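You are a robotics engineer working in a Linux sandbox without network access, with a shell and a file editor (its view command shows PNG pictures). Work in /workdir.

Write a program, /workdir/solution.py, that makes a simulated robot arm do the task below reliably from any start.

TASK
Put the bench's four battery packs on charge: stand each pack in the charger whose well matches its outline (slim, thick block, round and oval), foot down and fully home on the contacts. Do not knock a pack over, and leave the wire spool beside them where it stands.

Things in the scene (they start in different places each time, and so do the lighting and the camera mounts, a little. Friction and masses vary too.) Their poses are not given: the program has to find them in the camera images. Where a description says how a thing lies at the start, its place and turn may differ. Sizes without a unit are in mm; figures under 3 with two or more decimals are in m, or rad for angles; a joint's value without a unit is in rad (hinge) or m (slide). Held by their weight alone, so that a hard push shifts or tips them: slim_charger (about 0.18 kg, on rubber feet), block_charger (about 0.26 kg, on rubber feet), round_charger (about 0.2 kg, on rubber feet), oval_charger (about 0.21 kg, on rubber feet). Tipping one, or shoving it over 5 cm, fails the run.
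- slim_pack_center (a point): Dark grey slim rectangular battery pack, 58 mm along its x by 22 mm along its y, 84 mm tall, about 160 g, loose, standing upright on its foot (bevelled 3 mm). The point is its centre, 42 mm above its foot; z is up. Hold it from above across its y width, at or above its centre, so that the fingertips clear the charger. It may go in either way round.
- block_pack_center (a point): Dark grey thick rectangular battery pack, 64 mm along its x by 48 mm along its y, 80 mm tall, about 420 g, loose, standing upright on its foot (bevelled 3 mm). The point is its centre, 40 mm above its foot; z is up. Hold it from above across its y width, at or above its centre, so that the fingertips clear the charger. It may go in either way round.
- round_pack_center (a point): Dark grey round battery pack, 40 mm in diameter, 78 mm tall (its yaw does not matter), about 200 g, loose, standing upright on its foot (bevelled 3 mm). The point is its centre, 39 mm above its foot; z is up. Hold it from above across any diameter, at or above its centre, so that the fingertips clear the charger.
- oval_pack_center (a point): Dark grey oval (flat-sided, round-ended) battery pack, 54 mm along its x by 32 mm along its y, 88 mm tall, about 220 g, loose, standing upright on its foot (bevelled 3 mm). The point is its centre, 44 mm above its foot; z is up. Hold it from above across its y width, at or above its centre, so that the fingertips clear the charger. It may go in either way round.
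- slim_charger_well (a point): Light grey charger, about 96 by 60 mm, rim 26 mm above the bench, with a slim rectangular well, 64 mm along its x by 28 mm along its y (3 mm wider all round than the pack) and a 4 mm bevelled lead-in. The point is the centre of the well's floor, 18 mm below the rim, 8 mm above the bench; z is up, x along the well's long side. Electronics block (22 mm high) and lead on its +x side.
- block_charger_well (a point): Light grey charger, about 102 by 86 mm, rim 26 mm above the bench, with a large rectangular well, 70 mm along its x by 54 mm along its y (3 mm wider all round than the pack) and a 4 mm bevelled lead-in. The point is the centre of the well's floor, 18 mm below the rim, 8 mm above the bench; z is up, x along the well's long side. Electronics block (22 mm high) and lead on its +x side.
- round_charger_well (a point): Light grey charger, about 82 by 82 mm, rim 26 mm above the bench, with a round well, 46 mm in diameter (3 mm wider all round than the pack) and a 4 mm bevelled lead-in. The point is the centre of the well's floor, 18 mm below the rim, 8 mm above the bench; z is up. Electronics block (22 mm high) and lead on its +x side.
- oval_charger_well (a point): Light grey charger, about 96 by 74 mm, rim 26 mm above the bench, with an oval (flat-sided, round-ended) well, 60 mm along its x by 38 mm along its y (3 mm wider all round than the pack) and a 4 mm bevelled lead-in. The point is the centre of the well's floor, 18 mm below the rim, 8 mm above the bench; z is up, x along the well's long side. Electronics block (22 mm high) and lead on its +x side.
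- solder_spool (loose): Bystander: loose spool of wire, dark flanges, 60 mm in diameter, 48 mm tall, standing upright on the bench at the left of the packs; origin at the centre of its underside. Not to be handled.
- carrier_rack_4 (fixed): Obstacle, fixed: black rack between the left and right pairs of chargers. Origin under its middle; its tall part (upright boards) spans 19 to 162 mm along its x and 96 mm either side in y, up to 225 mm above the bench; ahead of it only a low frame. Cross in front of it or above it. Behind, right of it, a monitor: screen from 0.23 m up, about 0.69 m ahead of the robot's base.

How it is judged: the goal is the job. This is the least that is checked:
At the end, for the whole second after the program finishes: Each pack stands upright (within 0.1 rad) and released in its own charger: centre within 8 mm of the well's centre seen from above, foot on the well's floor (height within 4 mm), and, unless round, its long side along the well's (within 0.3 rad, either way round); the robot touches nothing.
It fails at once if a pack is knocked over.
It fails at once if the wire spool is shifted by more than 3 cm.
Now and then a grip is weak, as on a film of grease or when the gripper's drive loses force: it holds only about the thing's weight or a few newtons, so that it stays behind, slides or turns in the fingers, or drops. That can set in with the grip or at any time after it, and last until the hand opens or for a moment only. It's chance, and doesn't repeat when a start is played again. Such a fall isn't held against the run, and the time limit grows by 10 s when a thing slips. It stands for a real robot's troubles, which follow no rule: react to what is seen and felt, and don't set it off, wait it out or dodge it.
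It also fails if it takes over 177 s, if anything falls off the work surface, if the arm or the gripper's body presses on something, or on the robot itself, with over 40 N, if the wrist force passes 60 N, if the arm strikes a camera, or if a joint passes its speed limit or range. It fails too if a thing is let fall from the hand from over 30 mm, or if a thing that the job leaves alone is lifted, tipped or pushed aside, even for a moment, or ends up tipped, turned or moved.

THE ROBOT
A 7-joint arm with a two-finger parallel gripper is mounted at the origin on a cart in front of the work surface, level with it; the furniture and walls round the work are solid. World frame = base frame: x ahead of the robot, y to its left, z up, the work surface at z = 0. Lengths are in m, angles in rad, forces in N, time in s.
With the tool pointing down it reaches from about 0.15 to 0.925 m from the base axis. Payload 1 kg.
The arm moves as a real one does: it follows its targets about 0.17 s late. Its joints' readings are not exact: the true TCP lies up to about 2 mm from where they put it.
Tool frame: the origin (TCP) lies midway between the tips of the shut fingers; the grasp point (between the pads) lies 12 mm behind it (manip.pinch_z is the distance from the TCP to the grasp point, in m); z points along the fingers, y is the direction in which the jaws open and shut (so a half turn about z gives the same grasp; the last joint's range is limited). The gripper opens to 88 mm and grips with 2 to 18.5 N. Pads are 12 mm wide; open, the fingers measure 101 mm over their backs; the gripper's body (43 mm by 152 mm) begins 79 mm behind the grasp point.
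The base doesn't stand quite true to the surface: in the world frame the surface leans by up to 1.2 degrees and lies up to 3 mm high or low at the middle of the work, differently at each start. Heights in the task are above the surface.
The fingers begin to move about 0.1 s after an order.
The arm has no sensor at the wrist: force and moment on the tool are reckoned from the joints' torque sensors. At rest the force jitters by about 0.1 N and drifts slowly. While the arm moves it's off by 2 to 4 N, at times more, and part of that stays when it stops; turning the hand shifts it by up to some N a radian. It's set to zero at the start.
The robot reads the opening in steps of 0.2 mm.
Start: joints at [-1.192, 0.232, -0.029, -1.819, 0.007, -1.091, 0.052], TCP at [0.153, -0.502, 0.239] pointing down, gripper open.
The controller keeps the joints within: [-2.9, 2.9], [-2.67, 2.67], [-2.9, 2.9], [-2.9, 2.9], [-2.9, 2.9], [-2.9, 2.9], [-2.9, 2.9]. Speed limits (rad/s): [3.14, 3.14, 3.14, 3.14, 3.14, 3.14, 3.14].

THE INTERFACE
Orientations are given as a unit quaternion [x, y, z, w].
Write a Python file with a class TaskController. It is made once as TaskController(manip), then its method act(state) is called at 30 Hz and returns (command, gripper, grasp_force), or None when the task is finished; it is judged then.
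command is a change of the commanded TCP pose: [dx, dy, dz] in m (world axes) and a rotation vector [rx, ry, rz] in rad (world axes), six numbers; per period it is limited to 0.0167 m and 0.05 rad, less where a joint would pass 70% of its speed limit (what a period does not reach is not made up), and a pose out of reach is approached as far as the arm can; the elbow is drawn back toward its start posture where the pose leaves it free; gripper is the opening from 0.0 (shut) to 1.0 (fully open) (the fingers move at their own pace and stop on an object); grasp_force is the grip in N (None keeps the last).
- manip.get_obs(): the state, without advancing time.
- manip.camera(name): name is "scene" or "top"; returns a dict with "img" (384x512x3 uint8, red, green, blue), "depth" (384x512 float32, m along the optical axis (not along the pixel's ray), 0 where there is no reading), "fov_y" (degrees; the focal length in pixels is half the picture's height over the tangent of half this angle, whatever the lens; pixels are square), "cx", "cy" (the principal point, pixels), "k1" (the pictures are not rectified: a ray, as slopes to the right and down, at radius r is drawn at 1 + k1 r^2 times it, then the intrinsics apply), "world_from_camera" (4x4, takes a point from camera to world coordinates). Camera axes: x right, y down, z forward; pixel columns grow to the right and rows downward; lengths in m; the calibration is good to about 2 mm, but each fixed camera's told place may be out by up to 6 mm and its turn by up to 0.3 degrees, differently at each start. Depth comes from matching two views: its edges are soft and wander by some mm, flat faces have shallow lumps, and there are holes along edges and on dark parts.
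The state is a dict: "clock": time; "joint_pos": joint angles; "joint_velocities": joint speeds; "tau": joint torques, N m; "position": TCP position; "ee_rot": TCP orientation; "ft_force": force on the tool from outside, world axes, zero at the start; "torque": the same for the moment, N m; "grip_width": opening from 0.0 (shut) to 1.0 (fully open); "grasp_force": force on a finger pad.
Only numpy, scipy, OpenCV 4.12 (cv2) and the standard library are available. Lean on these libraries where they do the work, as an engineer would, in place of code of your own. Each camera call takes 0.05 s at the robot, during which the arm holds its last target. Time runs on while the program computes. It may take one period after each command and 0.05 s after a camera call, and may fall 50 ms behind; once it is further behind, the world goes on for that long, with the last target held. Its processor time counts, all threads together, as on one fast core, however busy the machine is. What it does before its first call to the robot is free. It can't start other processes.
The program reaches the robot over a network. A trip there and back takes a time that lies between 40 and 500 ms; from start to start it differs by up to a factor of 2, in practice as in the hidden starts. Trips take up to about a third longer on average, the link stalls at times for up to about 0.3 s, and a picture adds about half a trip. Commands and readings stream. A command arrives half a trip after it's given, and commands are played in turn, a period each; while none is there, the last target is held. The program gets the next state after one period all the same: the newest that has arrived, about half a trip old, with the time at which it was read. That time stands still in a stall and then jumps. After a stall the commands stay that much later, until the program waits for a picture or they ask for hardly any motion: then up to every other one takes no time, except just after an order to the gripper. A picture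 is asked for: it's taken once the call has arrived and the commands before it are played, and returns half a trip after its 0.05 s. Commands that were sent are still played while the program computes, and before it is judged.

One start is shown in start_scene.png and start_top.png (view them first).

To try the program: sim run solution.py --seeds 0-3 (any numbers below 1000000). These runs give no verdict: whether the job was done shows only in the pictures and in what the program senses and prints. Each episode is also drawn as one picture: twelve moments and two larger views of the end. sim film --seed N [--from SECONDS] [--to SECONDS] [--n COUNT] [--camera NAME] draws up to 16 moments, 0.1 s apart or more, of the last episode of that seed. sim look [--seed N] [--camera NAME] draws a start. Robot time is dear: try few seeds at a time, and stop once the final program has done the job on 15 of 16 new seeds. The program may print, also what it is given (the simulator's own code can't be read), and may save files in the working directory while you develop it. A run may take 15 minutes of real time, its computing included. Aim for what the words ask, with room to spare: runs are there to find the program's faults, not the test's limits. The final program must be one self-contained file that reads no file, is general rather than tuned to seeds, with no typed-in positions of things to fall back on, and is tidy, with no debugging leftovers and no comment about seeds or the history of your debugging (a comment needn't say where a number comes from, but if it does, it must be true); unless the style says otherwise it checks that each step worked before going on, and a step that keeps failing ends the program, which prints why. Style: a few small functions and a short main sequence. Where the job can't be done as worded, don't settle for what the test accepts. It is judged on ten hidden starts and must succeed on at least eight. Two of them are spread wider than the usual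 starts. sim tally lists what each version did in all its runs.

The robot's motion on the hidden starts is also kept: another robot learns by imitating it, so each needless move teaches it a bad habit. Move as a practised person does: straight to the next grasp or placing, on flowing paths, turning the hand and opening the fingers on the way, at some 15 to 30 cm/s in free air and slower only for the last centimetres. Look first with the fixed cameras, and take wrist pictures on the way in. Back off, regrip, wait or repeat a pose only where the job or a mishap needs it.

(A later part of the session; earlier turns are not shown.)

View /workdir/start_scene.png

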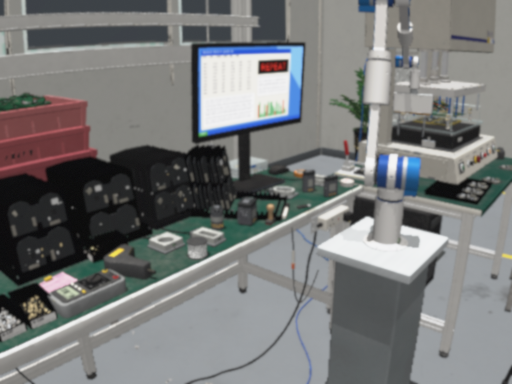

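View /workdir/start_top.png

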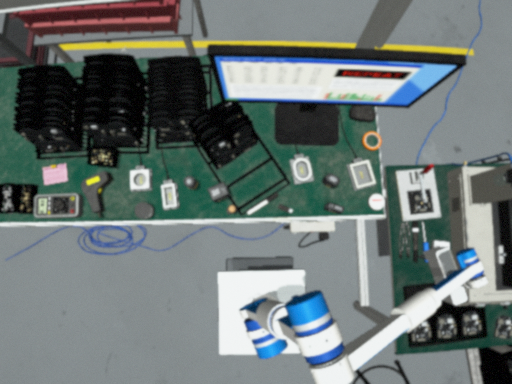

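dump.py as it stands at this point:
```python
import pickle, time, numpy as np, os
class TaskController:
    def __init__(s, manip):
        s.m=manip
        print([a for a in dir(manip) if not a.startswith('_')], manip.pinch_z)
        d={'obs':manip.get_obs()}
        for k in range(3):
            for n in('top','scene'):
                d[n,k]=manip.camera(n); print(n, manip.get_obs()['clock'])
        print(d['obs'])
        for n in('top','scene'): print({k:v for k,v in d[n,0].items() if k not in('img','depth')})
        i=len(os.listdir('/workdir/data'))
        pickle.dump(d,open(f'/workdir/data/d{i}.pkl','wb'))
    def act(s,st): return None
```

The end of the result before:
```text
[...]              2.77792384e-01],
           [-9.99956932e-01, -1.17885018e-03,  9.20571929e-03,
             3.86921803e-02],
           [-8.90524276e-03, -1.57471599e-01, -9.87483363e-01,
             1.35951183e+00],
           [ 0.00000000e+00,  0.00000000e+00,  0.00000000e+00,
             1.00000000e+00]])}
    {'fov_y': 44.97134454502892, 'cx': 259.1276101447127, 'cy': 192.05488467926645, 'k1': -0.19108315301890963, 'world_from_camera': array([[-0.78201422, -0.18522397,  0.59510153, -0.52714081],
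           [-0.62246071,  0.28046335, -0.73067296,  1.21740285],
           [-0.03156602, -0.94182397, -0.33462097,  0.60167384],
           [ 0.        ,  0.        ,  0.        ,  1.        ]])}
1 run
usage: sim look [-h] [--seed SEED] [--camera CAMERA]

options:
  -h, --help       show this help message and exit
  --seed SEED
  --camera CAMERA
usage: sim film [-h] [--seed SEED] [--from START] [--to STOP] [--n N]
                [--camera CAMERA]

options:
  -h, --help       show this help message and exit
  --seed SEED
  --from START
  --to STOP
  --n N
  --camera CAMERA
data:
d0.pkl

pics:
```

```bash
cd /workdir; sim run dump.py --seeds 1-7 | grep -E "seed|top 0"; ls data; cat > v.py <<'E'
import pickle,sys,cv2,numpy as np
ims=[]
for i in range(8):
    d=pickle.load(open(f'data/d{i}.pkl','rb'))
    ims.append(cv2.resize(d['top',0]['img'][90:240,90:410,::-1],None,fx=3,fy=3,interpolation=cv2.INTER_CUBIC))
cv2.imwrite('a.png',np.vstack([np.hstack(ims[i:i+2]) for i in range(0,8,2)]))
E
python3 v.py
```

View /workdir/a.png

```text
seed 1: ran (3.37 s)
    top 0.2333
    top 0.9417
seed 2: ran (2.61 s)
    top 0.1667
    top 0.6
seed 3: ran (2.91 s)
    top 0.1917
    top 0.7167
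seed 4: ran (3.19 s)
    top 0.2167
    top 0.8417
seed 5: ran (2.52 s)
    top 0.15
    top 0.5583
    top 0.9667
seed 6: ran (3.28 s)
    top 0.225
    top 0.85
seed 7: ran (2.52 s)
    top 0.15
    top 0.5583
    top 0.9583
d0.pkl
d1.pkl
d2.pkl
d3.pkl
d4.pkl
d5.pkl
d6.pkl
d7.pkl
```

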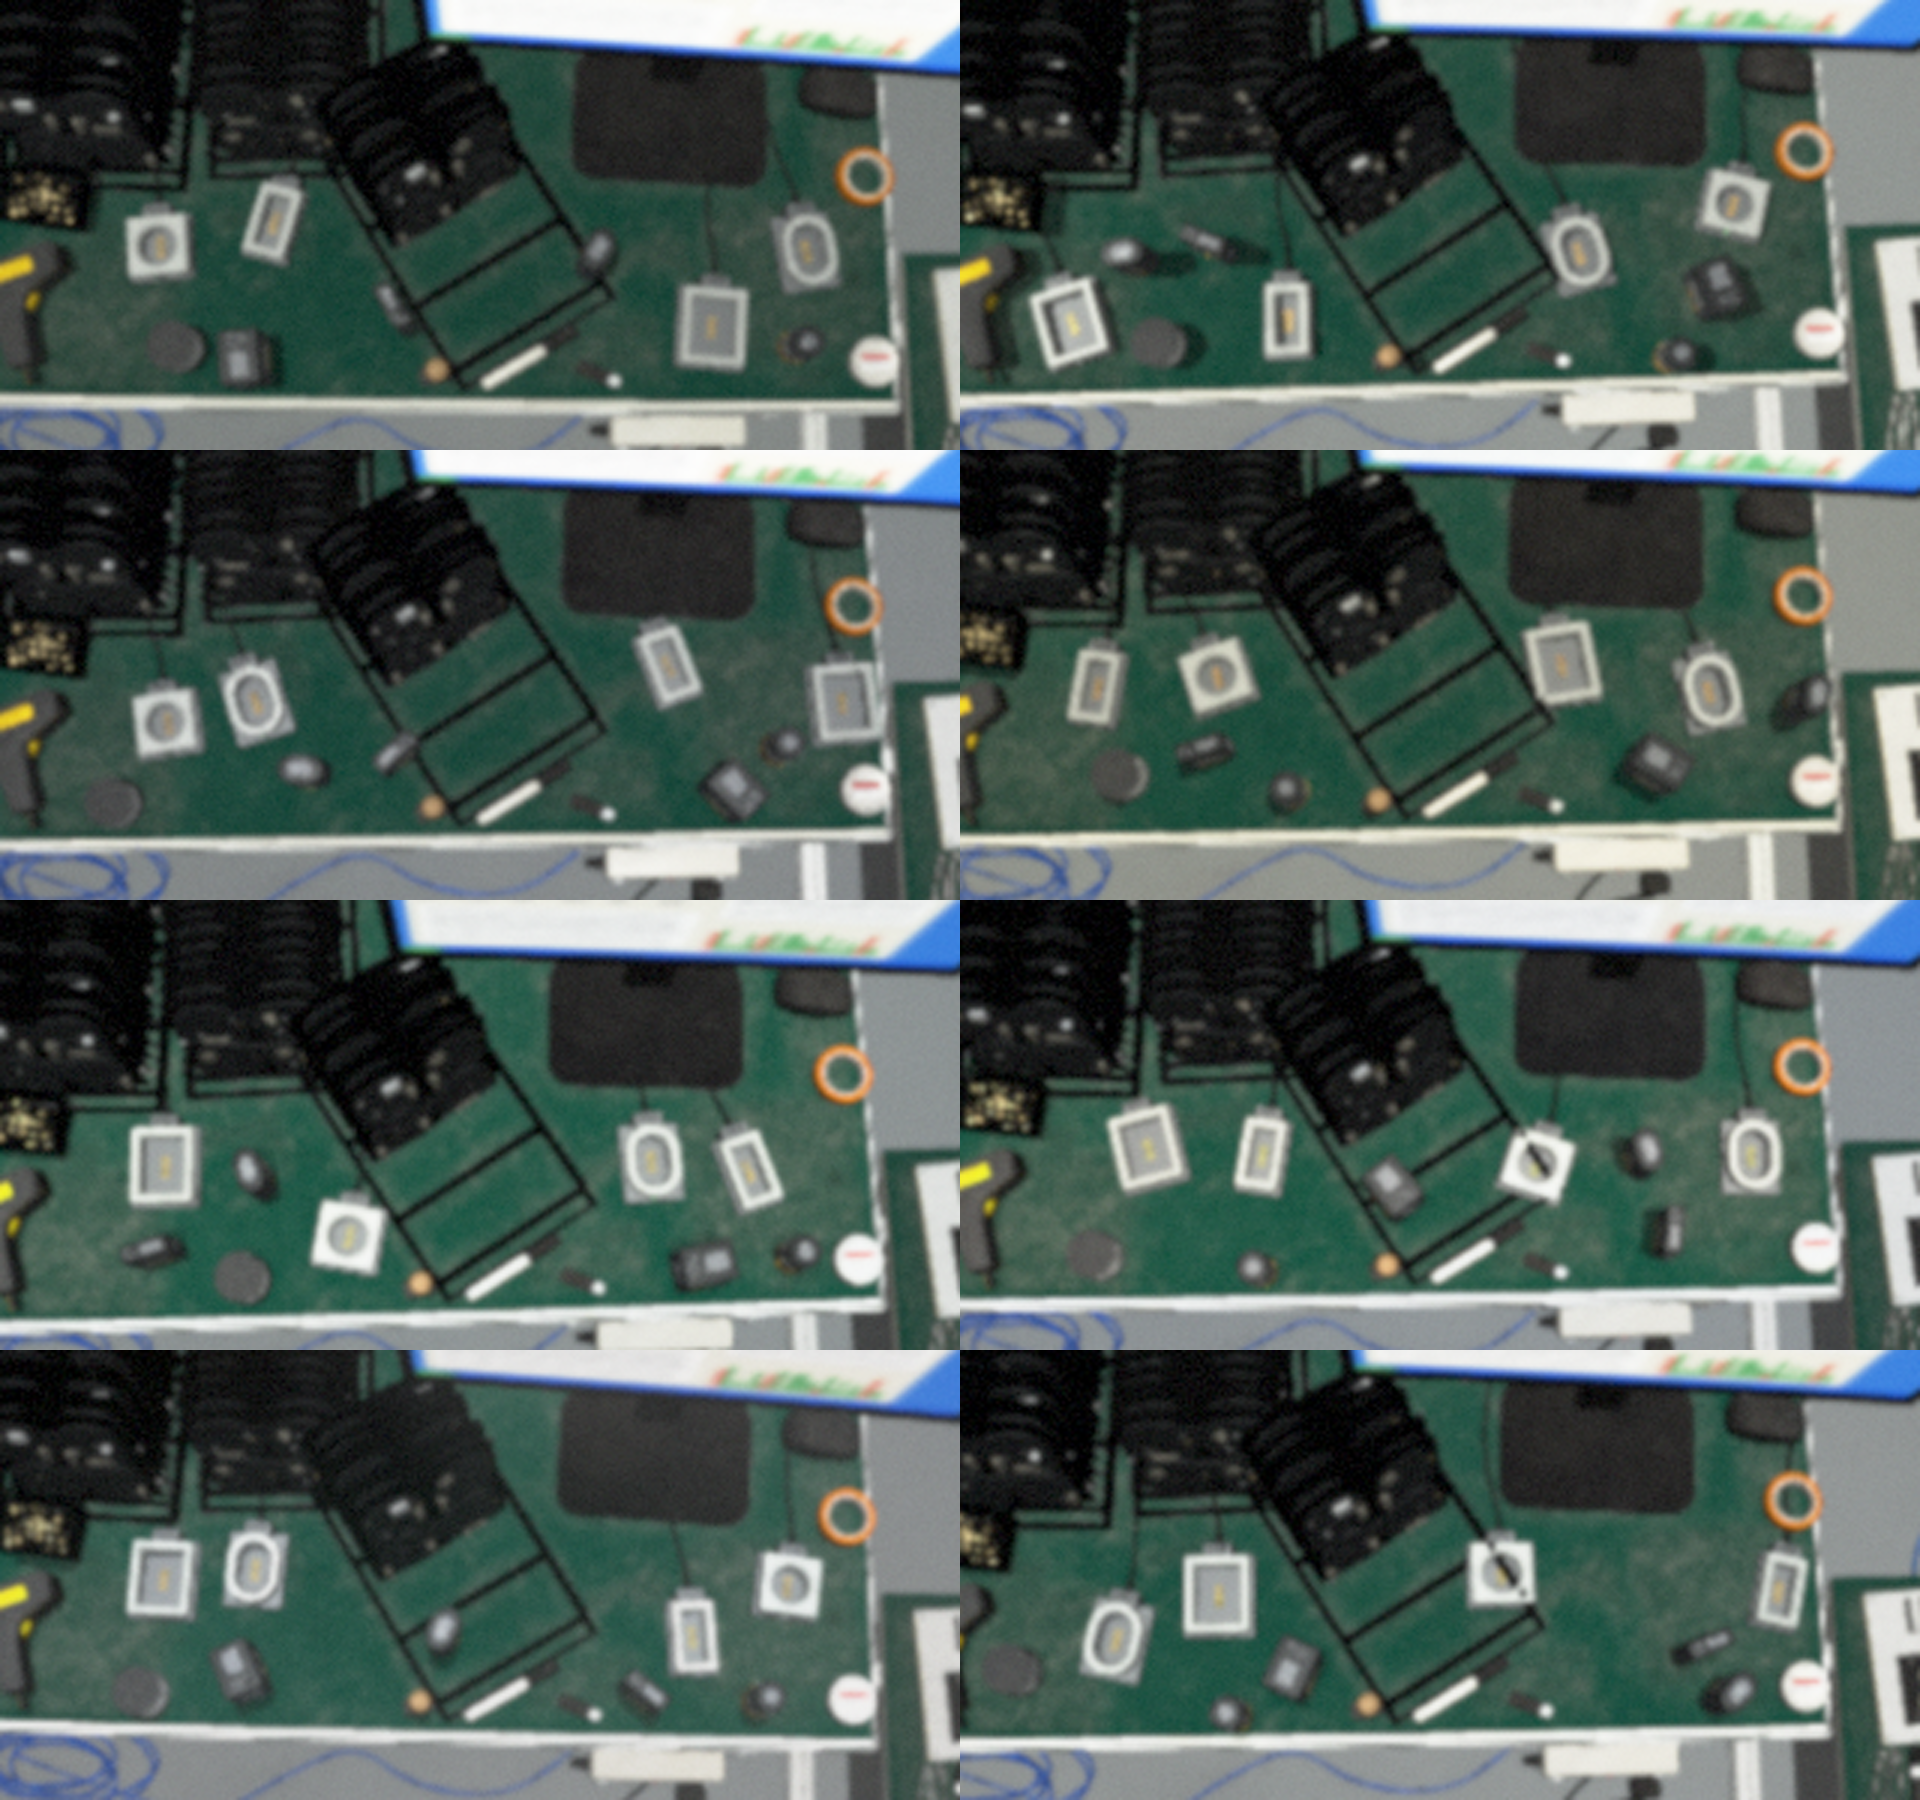

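```bash
cd /workdir; cat > u.py <<'E'
import pickle,cv2,numpy as np
def load(i): return pickle.load(open(f'data/d{i}.pkl','rb'))
def rays(c):
    h,w=c['depth'].shape; f=h/2/np.tan(np.radians(c['fov_y'])/2)
    u,v=np.meshgrid(np.arange(w),np.arange(h))
    xd=(u-c['cx'])/f; yd=(v-c['cy'])/f; x,y=xd.copy(),yd.copy()
    for _ in range(10):
        s=1+c['k1']*(x*x+y*y); x,y=xd/s,yd/s
    return np.dstack([x,y,np.ones_like(x)])
def cloud(c):
    T=c['world_from_camera']; P=(rays(c)*c['depth'][...,None])@T[:3,:3].T+T[:3,3]
    P[c['depth']==0]=np.nan
    return P
E
cat > v.py <<'E'
from u import *
ims=[]
for i in (0,1,5,7):
    d=load(i)
    P=cloud(d['top',0]); z=P[...,2]
    col=cv2.applyColorMap(np.clip((np.nan_to_num(z)+.02)/.13*255,0,255).astype('u1'),cv2.COLORMAP_TURBO); col[np.isnan(z)]=0
    ims.append(np.hstack([cv2.resize(a[90:240,90:410],None,fx=3,fy=3,interpolation=cv2.INTER_NEAREST) for a in(d['top',0]['img'][...,::-1],col)]))
    print(P[210,130],P[160,130],P[210,370],P[160,370], np.nanstd((d['top',0]['depth']-d['top',1]['depth'])[205:215,200:220]))
cv2.imwrite('a.png',np.vstack(ims))
ims=[]
for i in (0,1,5,7):
    d=load(i)
    P=cloud(d['scene',0]); z=P[...,2]
    col=cv2.applyColorMap(np.clip((np.nan_to_num(z)+.02)/.13*255,0,255).astype('u1'),cv2.COLORMAP_TURBO); col[np.isnan(z)]=0
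    ims.append(np.hstack([cv2.resize(a[150:280,130:370],None,fx=4,fy=4,interpolation=cv2.INTER_NEAREST) for a in(d['scene',0]['img'][...,::-1],col)]))
cv2.imwrite('b.png',np.vstack(ims))
E
python3 v.py
```

View /workdir/a.png

View /workdir/b.png

```text
[0.39136629 0.49402433 0.00979127] [0.58007785 0.5021168  0.01603087] [ 0.39357774 -0.39789764  0.00286928] [ 0.58398255 -0.40774526  0.00128331] 0.004100624
[0.38775748 0.49219972 0.0136637 ] [0.58041921 0.49534006 0.01685908] [ 0.36125043 -0.41355018 -0.00426748] [ 0.55424435 -0.42959625 -0.00599173] 0.0046309577
[0.38617696 0.47469833 0.04811968] [0.5845926  0.49557697 0.00655641] [ 0.37079632 -0.41433512  0.01019121] [ 0.5670004  -0.43553531 -0.01159061] 0.0043113246
[0.37594768 0.45337306 0.00920331] [0.5628405  0.45900251 0.01081106] [ 0.36313287 -0.43149208  0.00162327] [ 0.55111035 -0.44182635  0.007454  ] 0.24474058
```

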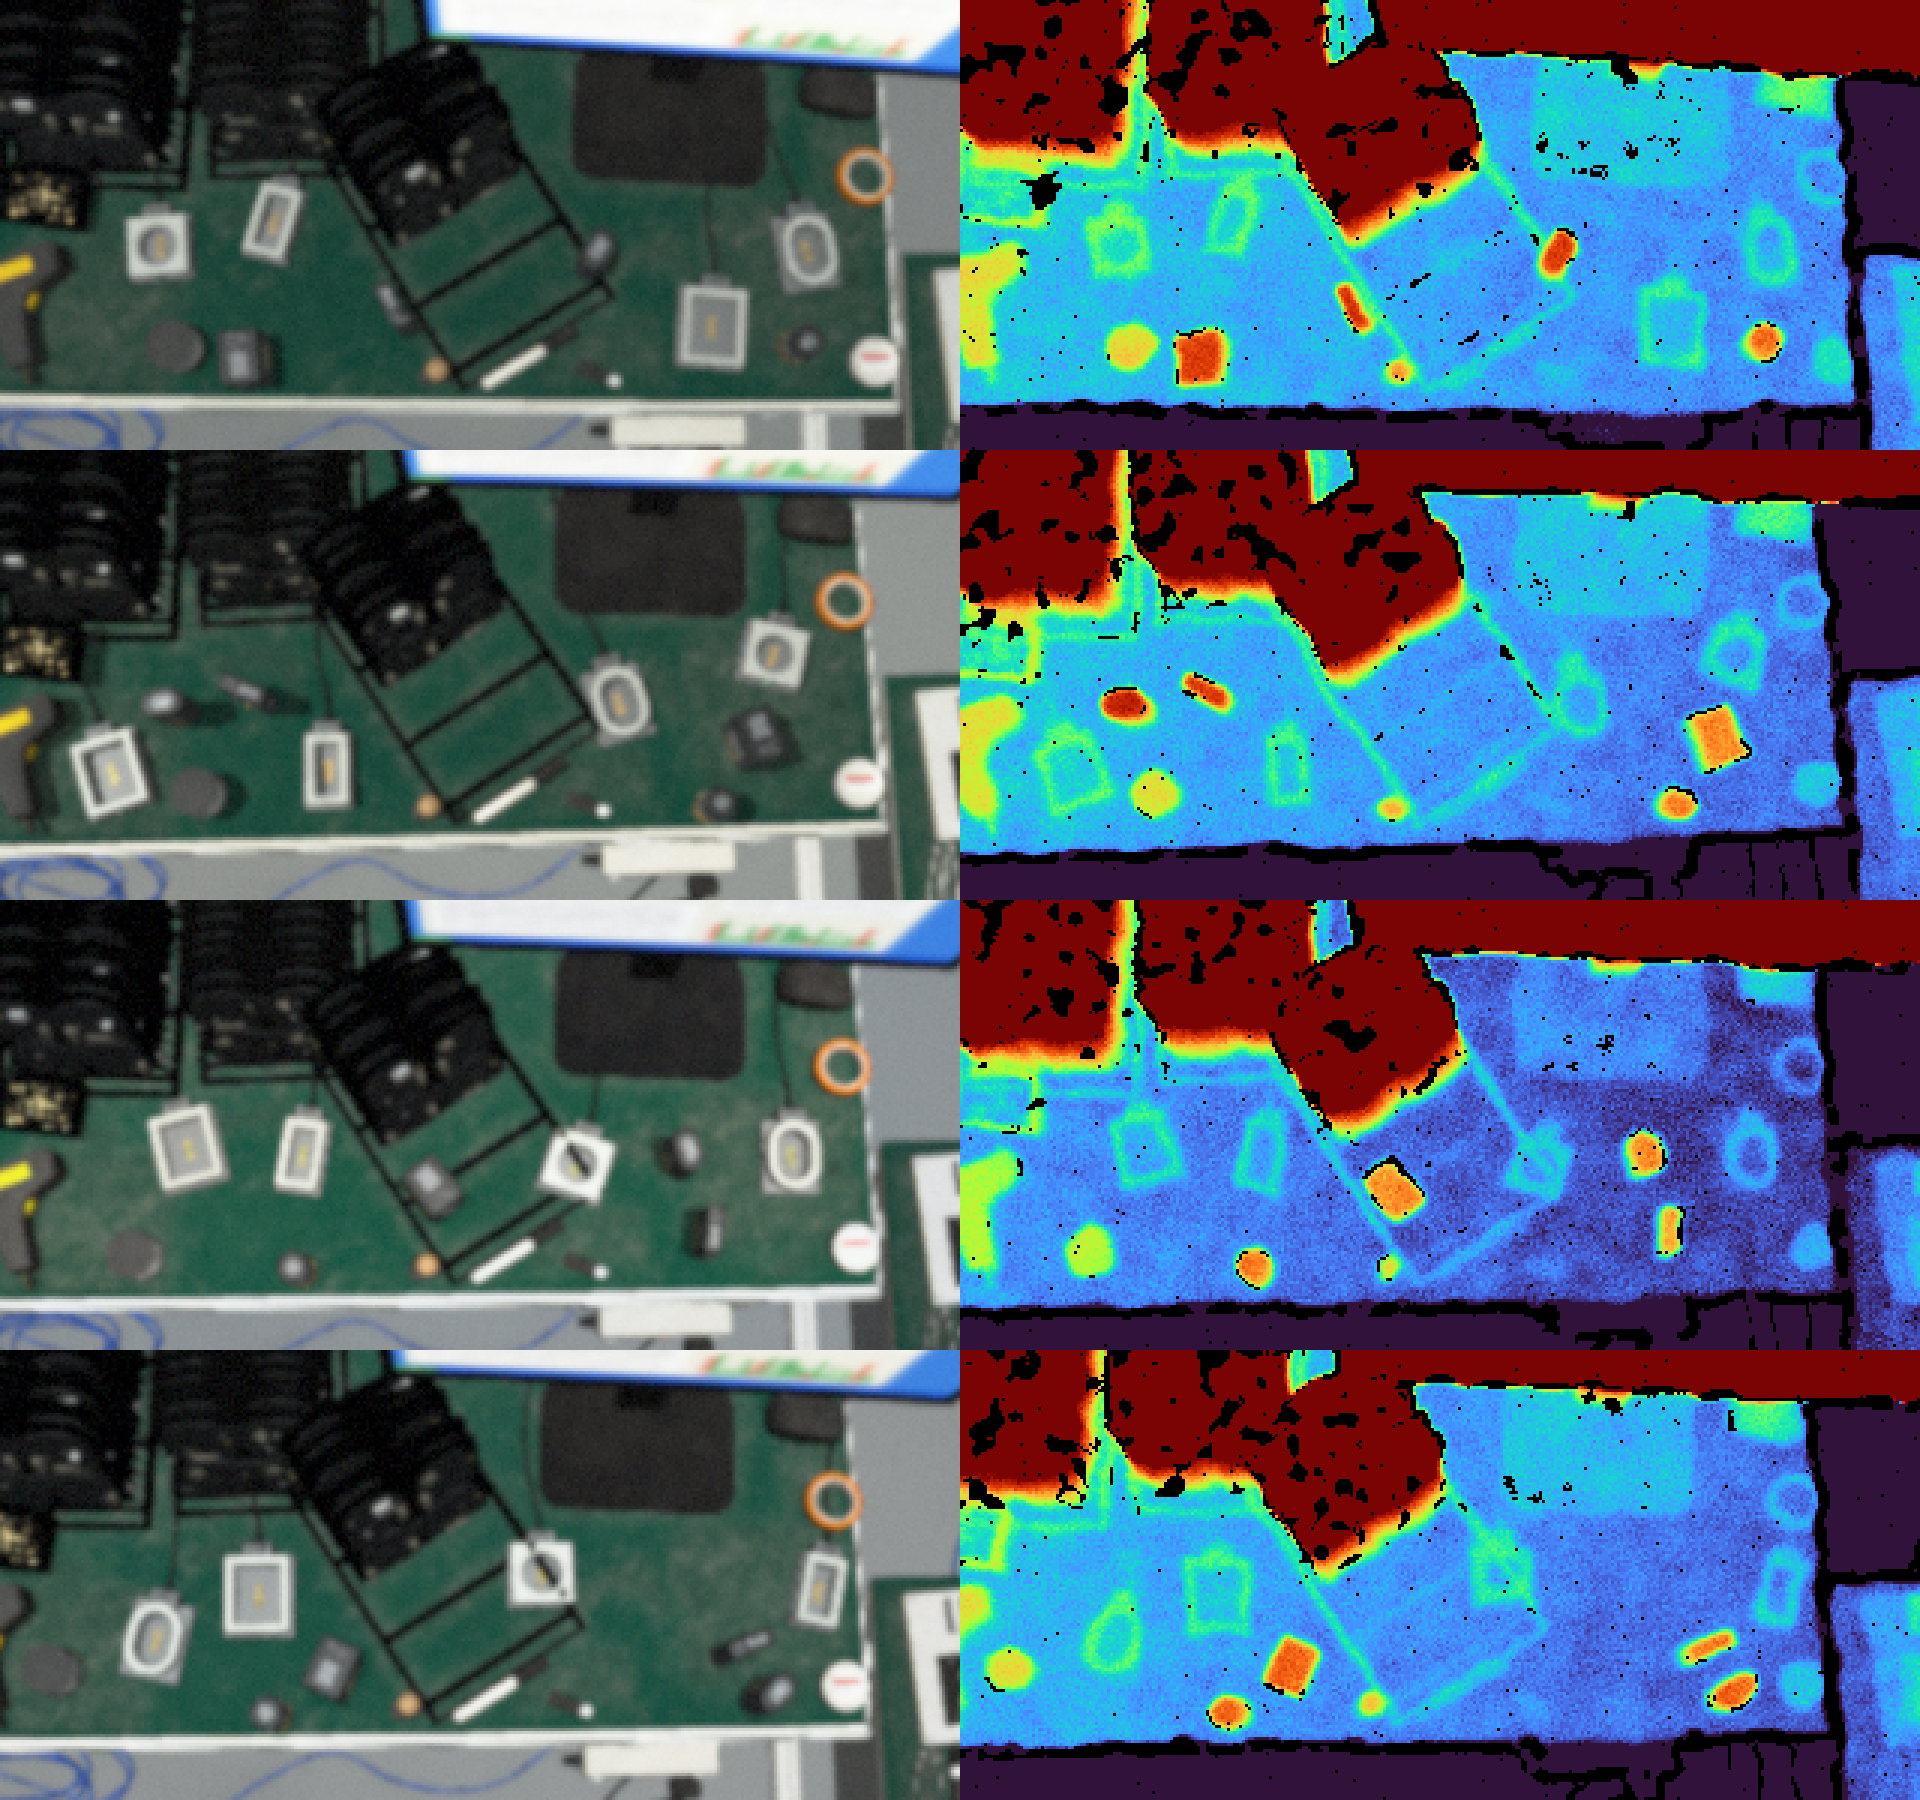

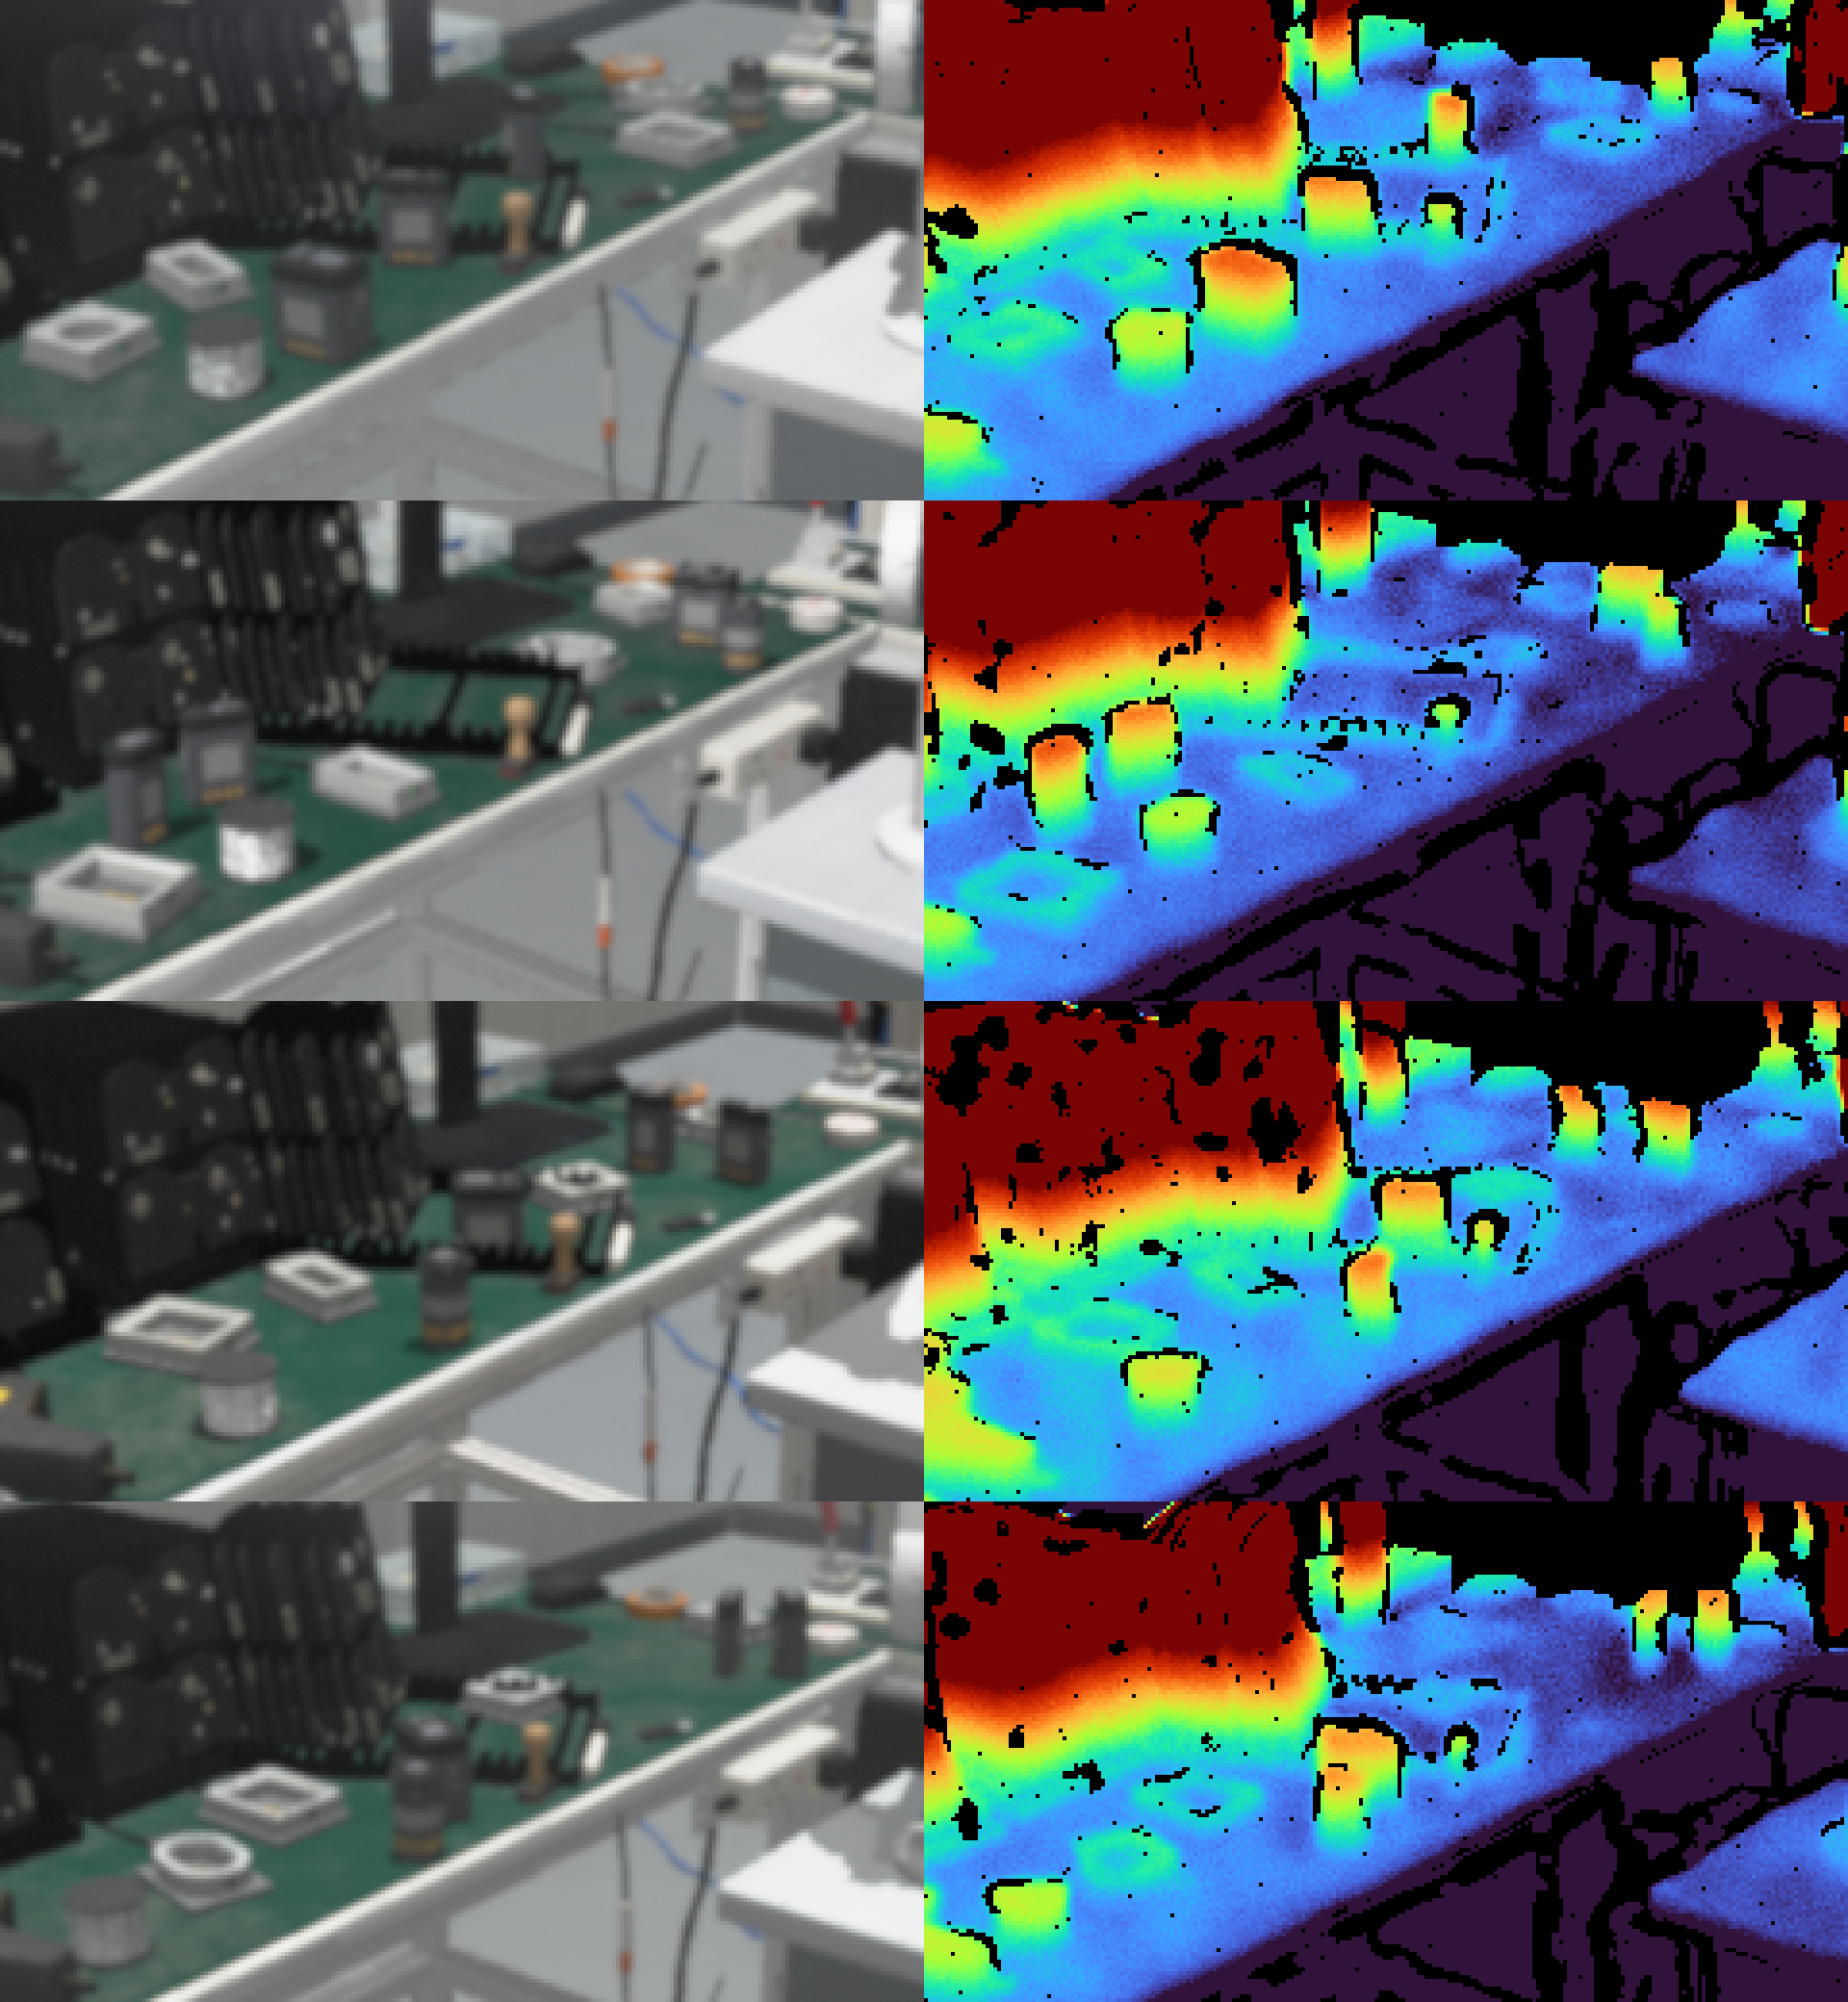

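```bash
cd /workdir; mkdir -p hand; cat > probe.py <<'E'
import pickle, numpy as np, os
from scipy.spatial.transform import Rotation as R
class TaskController:
    def __init__(s, manip):
        s.m=manip; s.st=manip.get_obs(); s.p=s.st['position'].copy(); s.r=R.from_quat(s.st['ee_rot']); s.g=s.run(); s.log=[]; s.w=1.
    def move(s,p,yaw):
        p=np.array(p); r=R.from_euler('z',yaw,degrees=True)*R.from_euler('x',np.pi)
        dp=p-s.p; dr=(r*s.r.inv()).as_rotvec()
        n=int(30*max(np.linalg.norm(dp)/.18,np.linalg.norm(dr)/.9,.3))
        t=np.linspace(0,1,n+1); u=t*t*(3-2*t)
        for d in np.diff(u): yield np.r_[dp*d,dr*d]
        s.p,s.r=p,r
        for _ in range(20): yield np.zeros(6)
    def run(s):
        out=[(s.m.get_obs(),s.m.camera('top'),s.m.camera('scene'))]
        for p,yaws,w in [((.42,-.38,.15),(-90,-45,0,45),.6),((.40,-.15,.15),(0,-90),.6),((.40,.1,.15),(-45,45),.6),((.42,.38,.15),(0,45,90,135),.6)]:
            s.w=w
            for y in yaws:
                yield from s.move(p,y)
                a=s.m.camera('top');b=s.m.camera('scene');o=s.m.get_obs()
                print(p,y,o['position'].round(4),o['joint_pos'].round(2),o['ft_force'].round(1),o['grip_width'])
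                out.append((o,a,b))
        pickle.dump((out,s.log),open(f'/workdir/hand/h{len(os.listdir("/workdir/hand"))}.pkl','wb'))
    def act(s,st):
        s.st=st
        c=next(s.g,None); s.log.append((st,c))
        return None if c is None else (c,s.w,10)
E
sim run probe.py --seeds 0; cat > v.py <<'E'
from u import *
out,log=pickle.load(open('hand/h0.pkl','rb'))
def proj(c,P):
    T=c['world_from_camera']; q=(P-T[:3,3])@T[:3,:3]; x=q[...,:2]/q[...,2:]; f=192/np.tan(np.radians(c['fov_y'])/2)
    return x*(1+c['k1']*(x*x).sum(-1,keepdims=True))*f+[c['cx'],c['cy']]
for k,nm in((1,'a'),(2,'b')):
  ims=[]
  for e in out[:12]:
    o,c=e[0],e[k]
    u=proj(c,o['position']+[0,0,.1]); im=cv2.getRectSubPix(c['img'][...,::-1].copy(),(120,120),tuple(u))
    ims.append(cv2.resize(im,None,fx=4,fy=4,interpolation=cv2.INTER_CUBIC))
  cv2.imwrite(nm+'.png',np.vstack([np.hstack(ims[i:i+4]) for i in range(0,12,4)]))
E
python3 v.py; ls pics
```

View /workdir/a.png

View /workdir/b.png

```text
seed 0: ran (33.63 s)
  peaks (forces smoothed over 0.04 s; joint_speed as a share of its limit): {'wrist_N': 0.43, 'joint_speed': 0.42}
  printed:
    (0.42, -0.38, 0.15) -90 [ 0.42   -0.3801  0.15  ] [-0.71  0.39  0.04 -1.83 -0.02 -0.93  0.91] [ 1.1 -0.3 -0.5] 0.6002723558783477
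    (0.42, -0.38, 0.15) -45 [ 0.4199 -0.3801  0.1503] [-0.78  0.37  0.12 -1.84 -0.06 -0.93  0.16] [-2.8  0.  -0.9] 0.6002723558783477
    (0.42, -0.38, 0.15) 0 [ 0.42   -0.3801  0.1503] [-0.81  0.37  0.17 -1.85 -0.08 -0.93 -0.61] [-3.9 -1.2 -0.9] 0.6002723558783477
    (0.42, -0.38, 0.15) 45 [ 0.4199 -0.3801  0.1502] [-0.83  0.37  0.19 -1.85 -0.09 -0.93 -1.39] [-4.9 -6.1  0.2] 0.6002723558783477
    (0.4, -0.15, 0.15) 0 [ 0.3998 -0.1501  0.15  ] [-0.32  0.16  0.04 -2.14 -0.01 -0.84 -0.28] [-4.1 -1.8 -0.7] 0.6002723558783477
    (0.4, -0.15, 0.15) -90 [ 0.4    -0.1502  0.15  ] [-0.15  0.19 -0.15 -2.12  0.04 -0.84  1.25] [ 0.7 -0.5 -0.5] 0.6002723558783477
    (0.4, 0.1, 0.15) -45 [0.3999 0.0999 0.15  ] [ 0.26  0.13  0.07 -2.18 -0.01 -0.83  1.12] [-2.8  0.6 -0.3] 0.6002723558783477
    (0.4, 0.1, 0.15) 45 [0.3999 0.0999 0.15  ] [ 0.26  0.13  0.06 -2.18 -0.01 -0.83 -0.45] [-5.3 -4.6 -0.1] 0.6002723558783477
    (0.42, 0.38, 0.15) 0 [0.4199 0.3799 0.15  ] [ 0.76  0.38  0.04 -1.83 -0.02 -0.93  0.81] [-4.9 -2.3 -1.2] 0.6002723558783477
    (0.42, 0.38, 0.15) 45 [0.4199 0.3798 0.1501] [ 0.69  0.37  0.12 -1.84 -0.06 -0.93  0.06] [-5.4 -6.  -1. ] 0.6002723558783477
    (0.42, 0.38, 0.15) 90 [0.4199 0.3798 0.1501] [ 0.66  0.37  0.17 -1.85 -0.08 -0.93 -0.71] [-2.8 -7.3 -0.7] 0.6002723558783477
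    (0.42, 0.38, 0.15) 135 [0.4199 0.3798 0.1501] [ 0.64  0.37  0.19 -1.85 -0.09 -0.93 -1.49] [ 0.6 -7.9 -0.2] 0.6002723558783477
seed 0 drawn, picture: /workdir/pics/film_9_0.png
1 run
film_9_0.png
```

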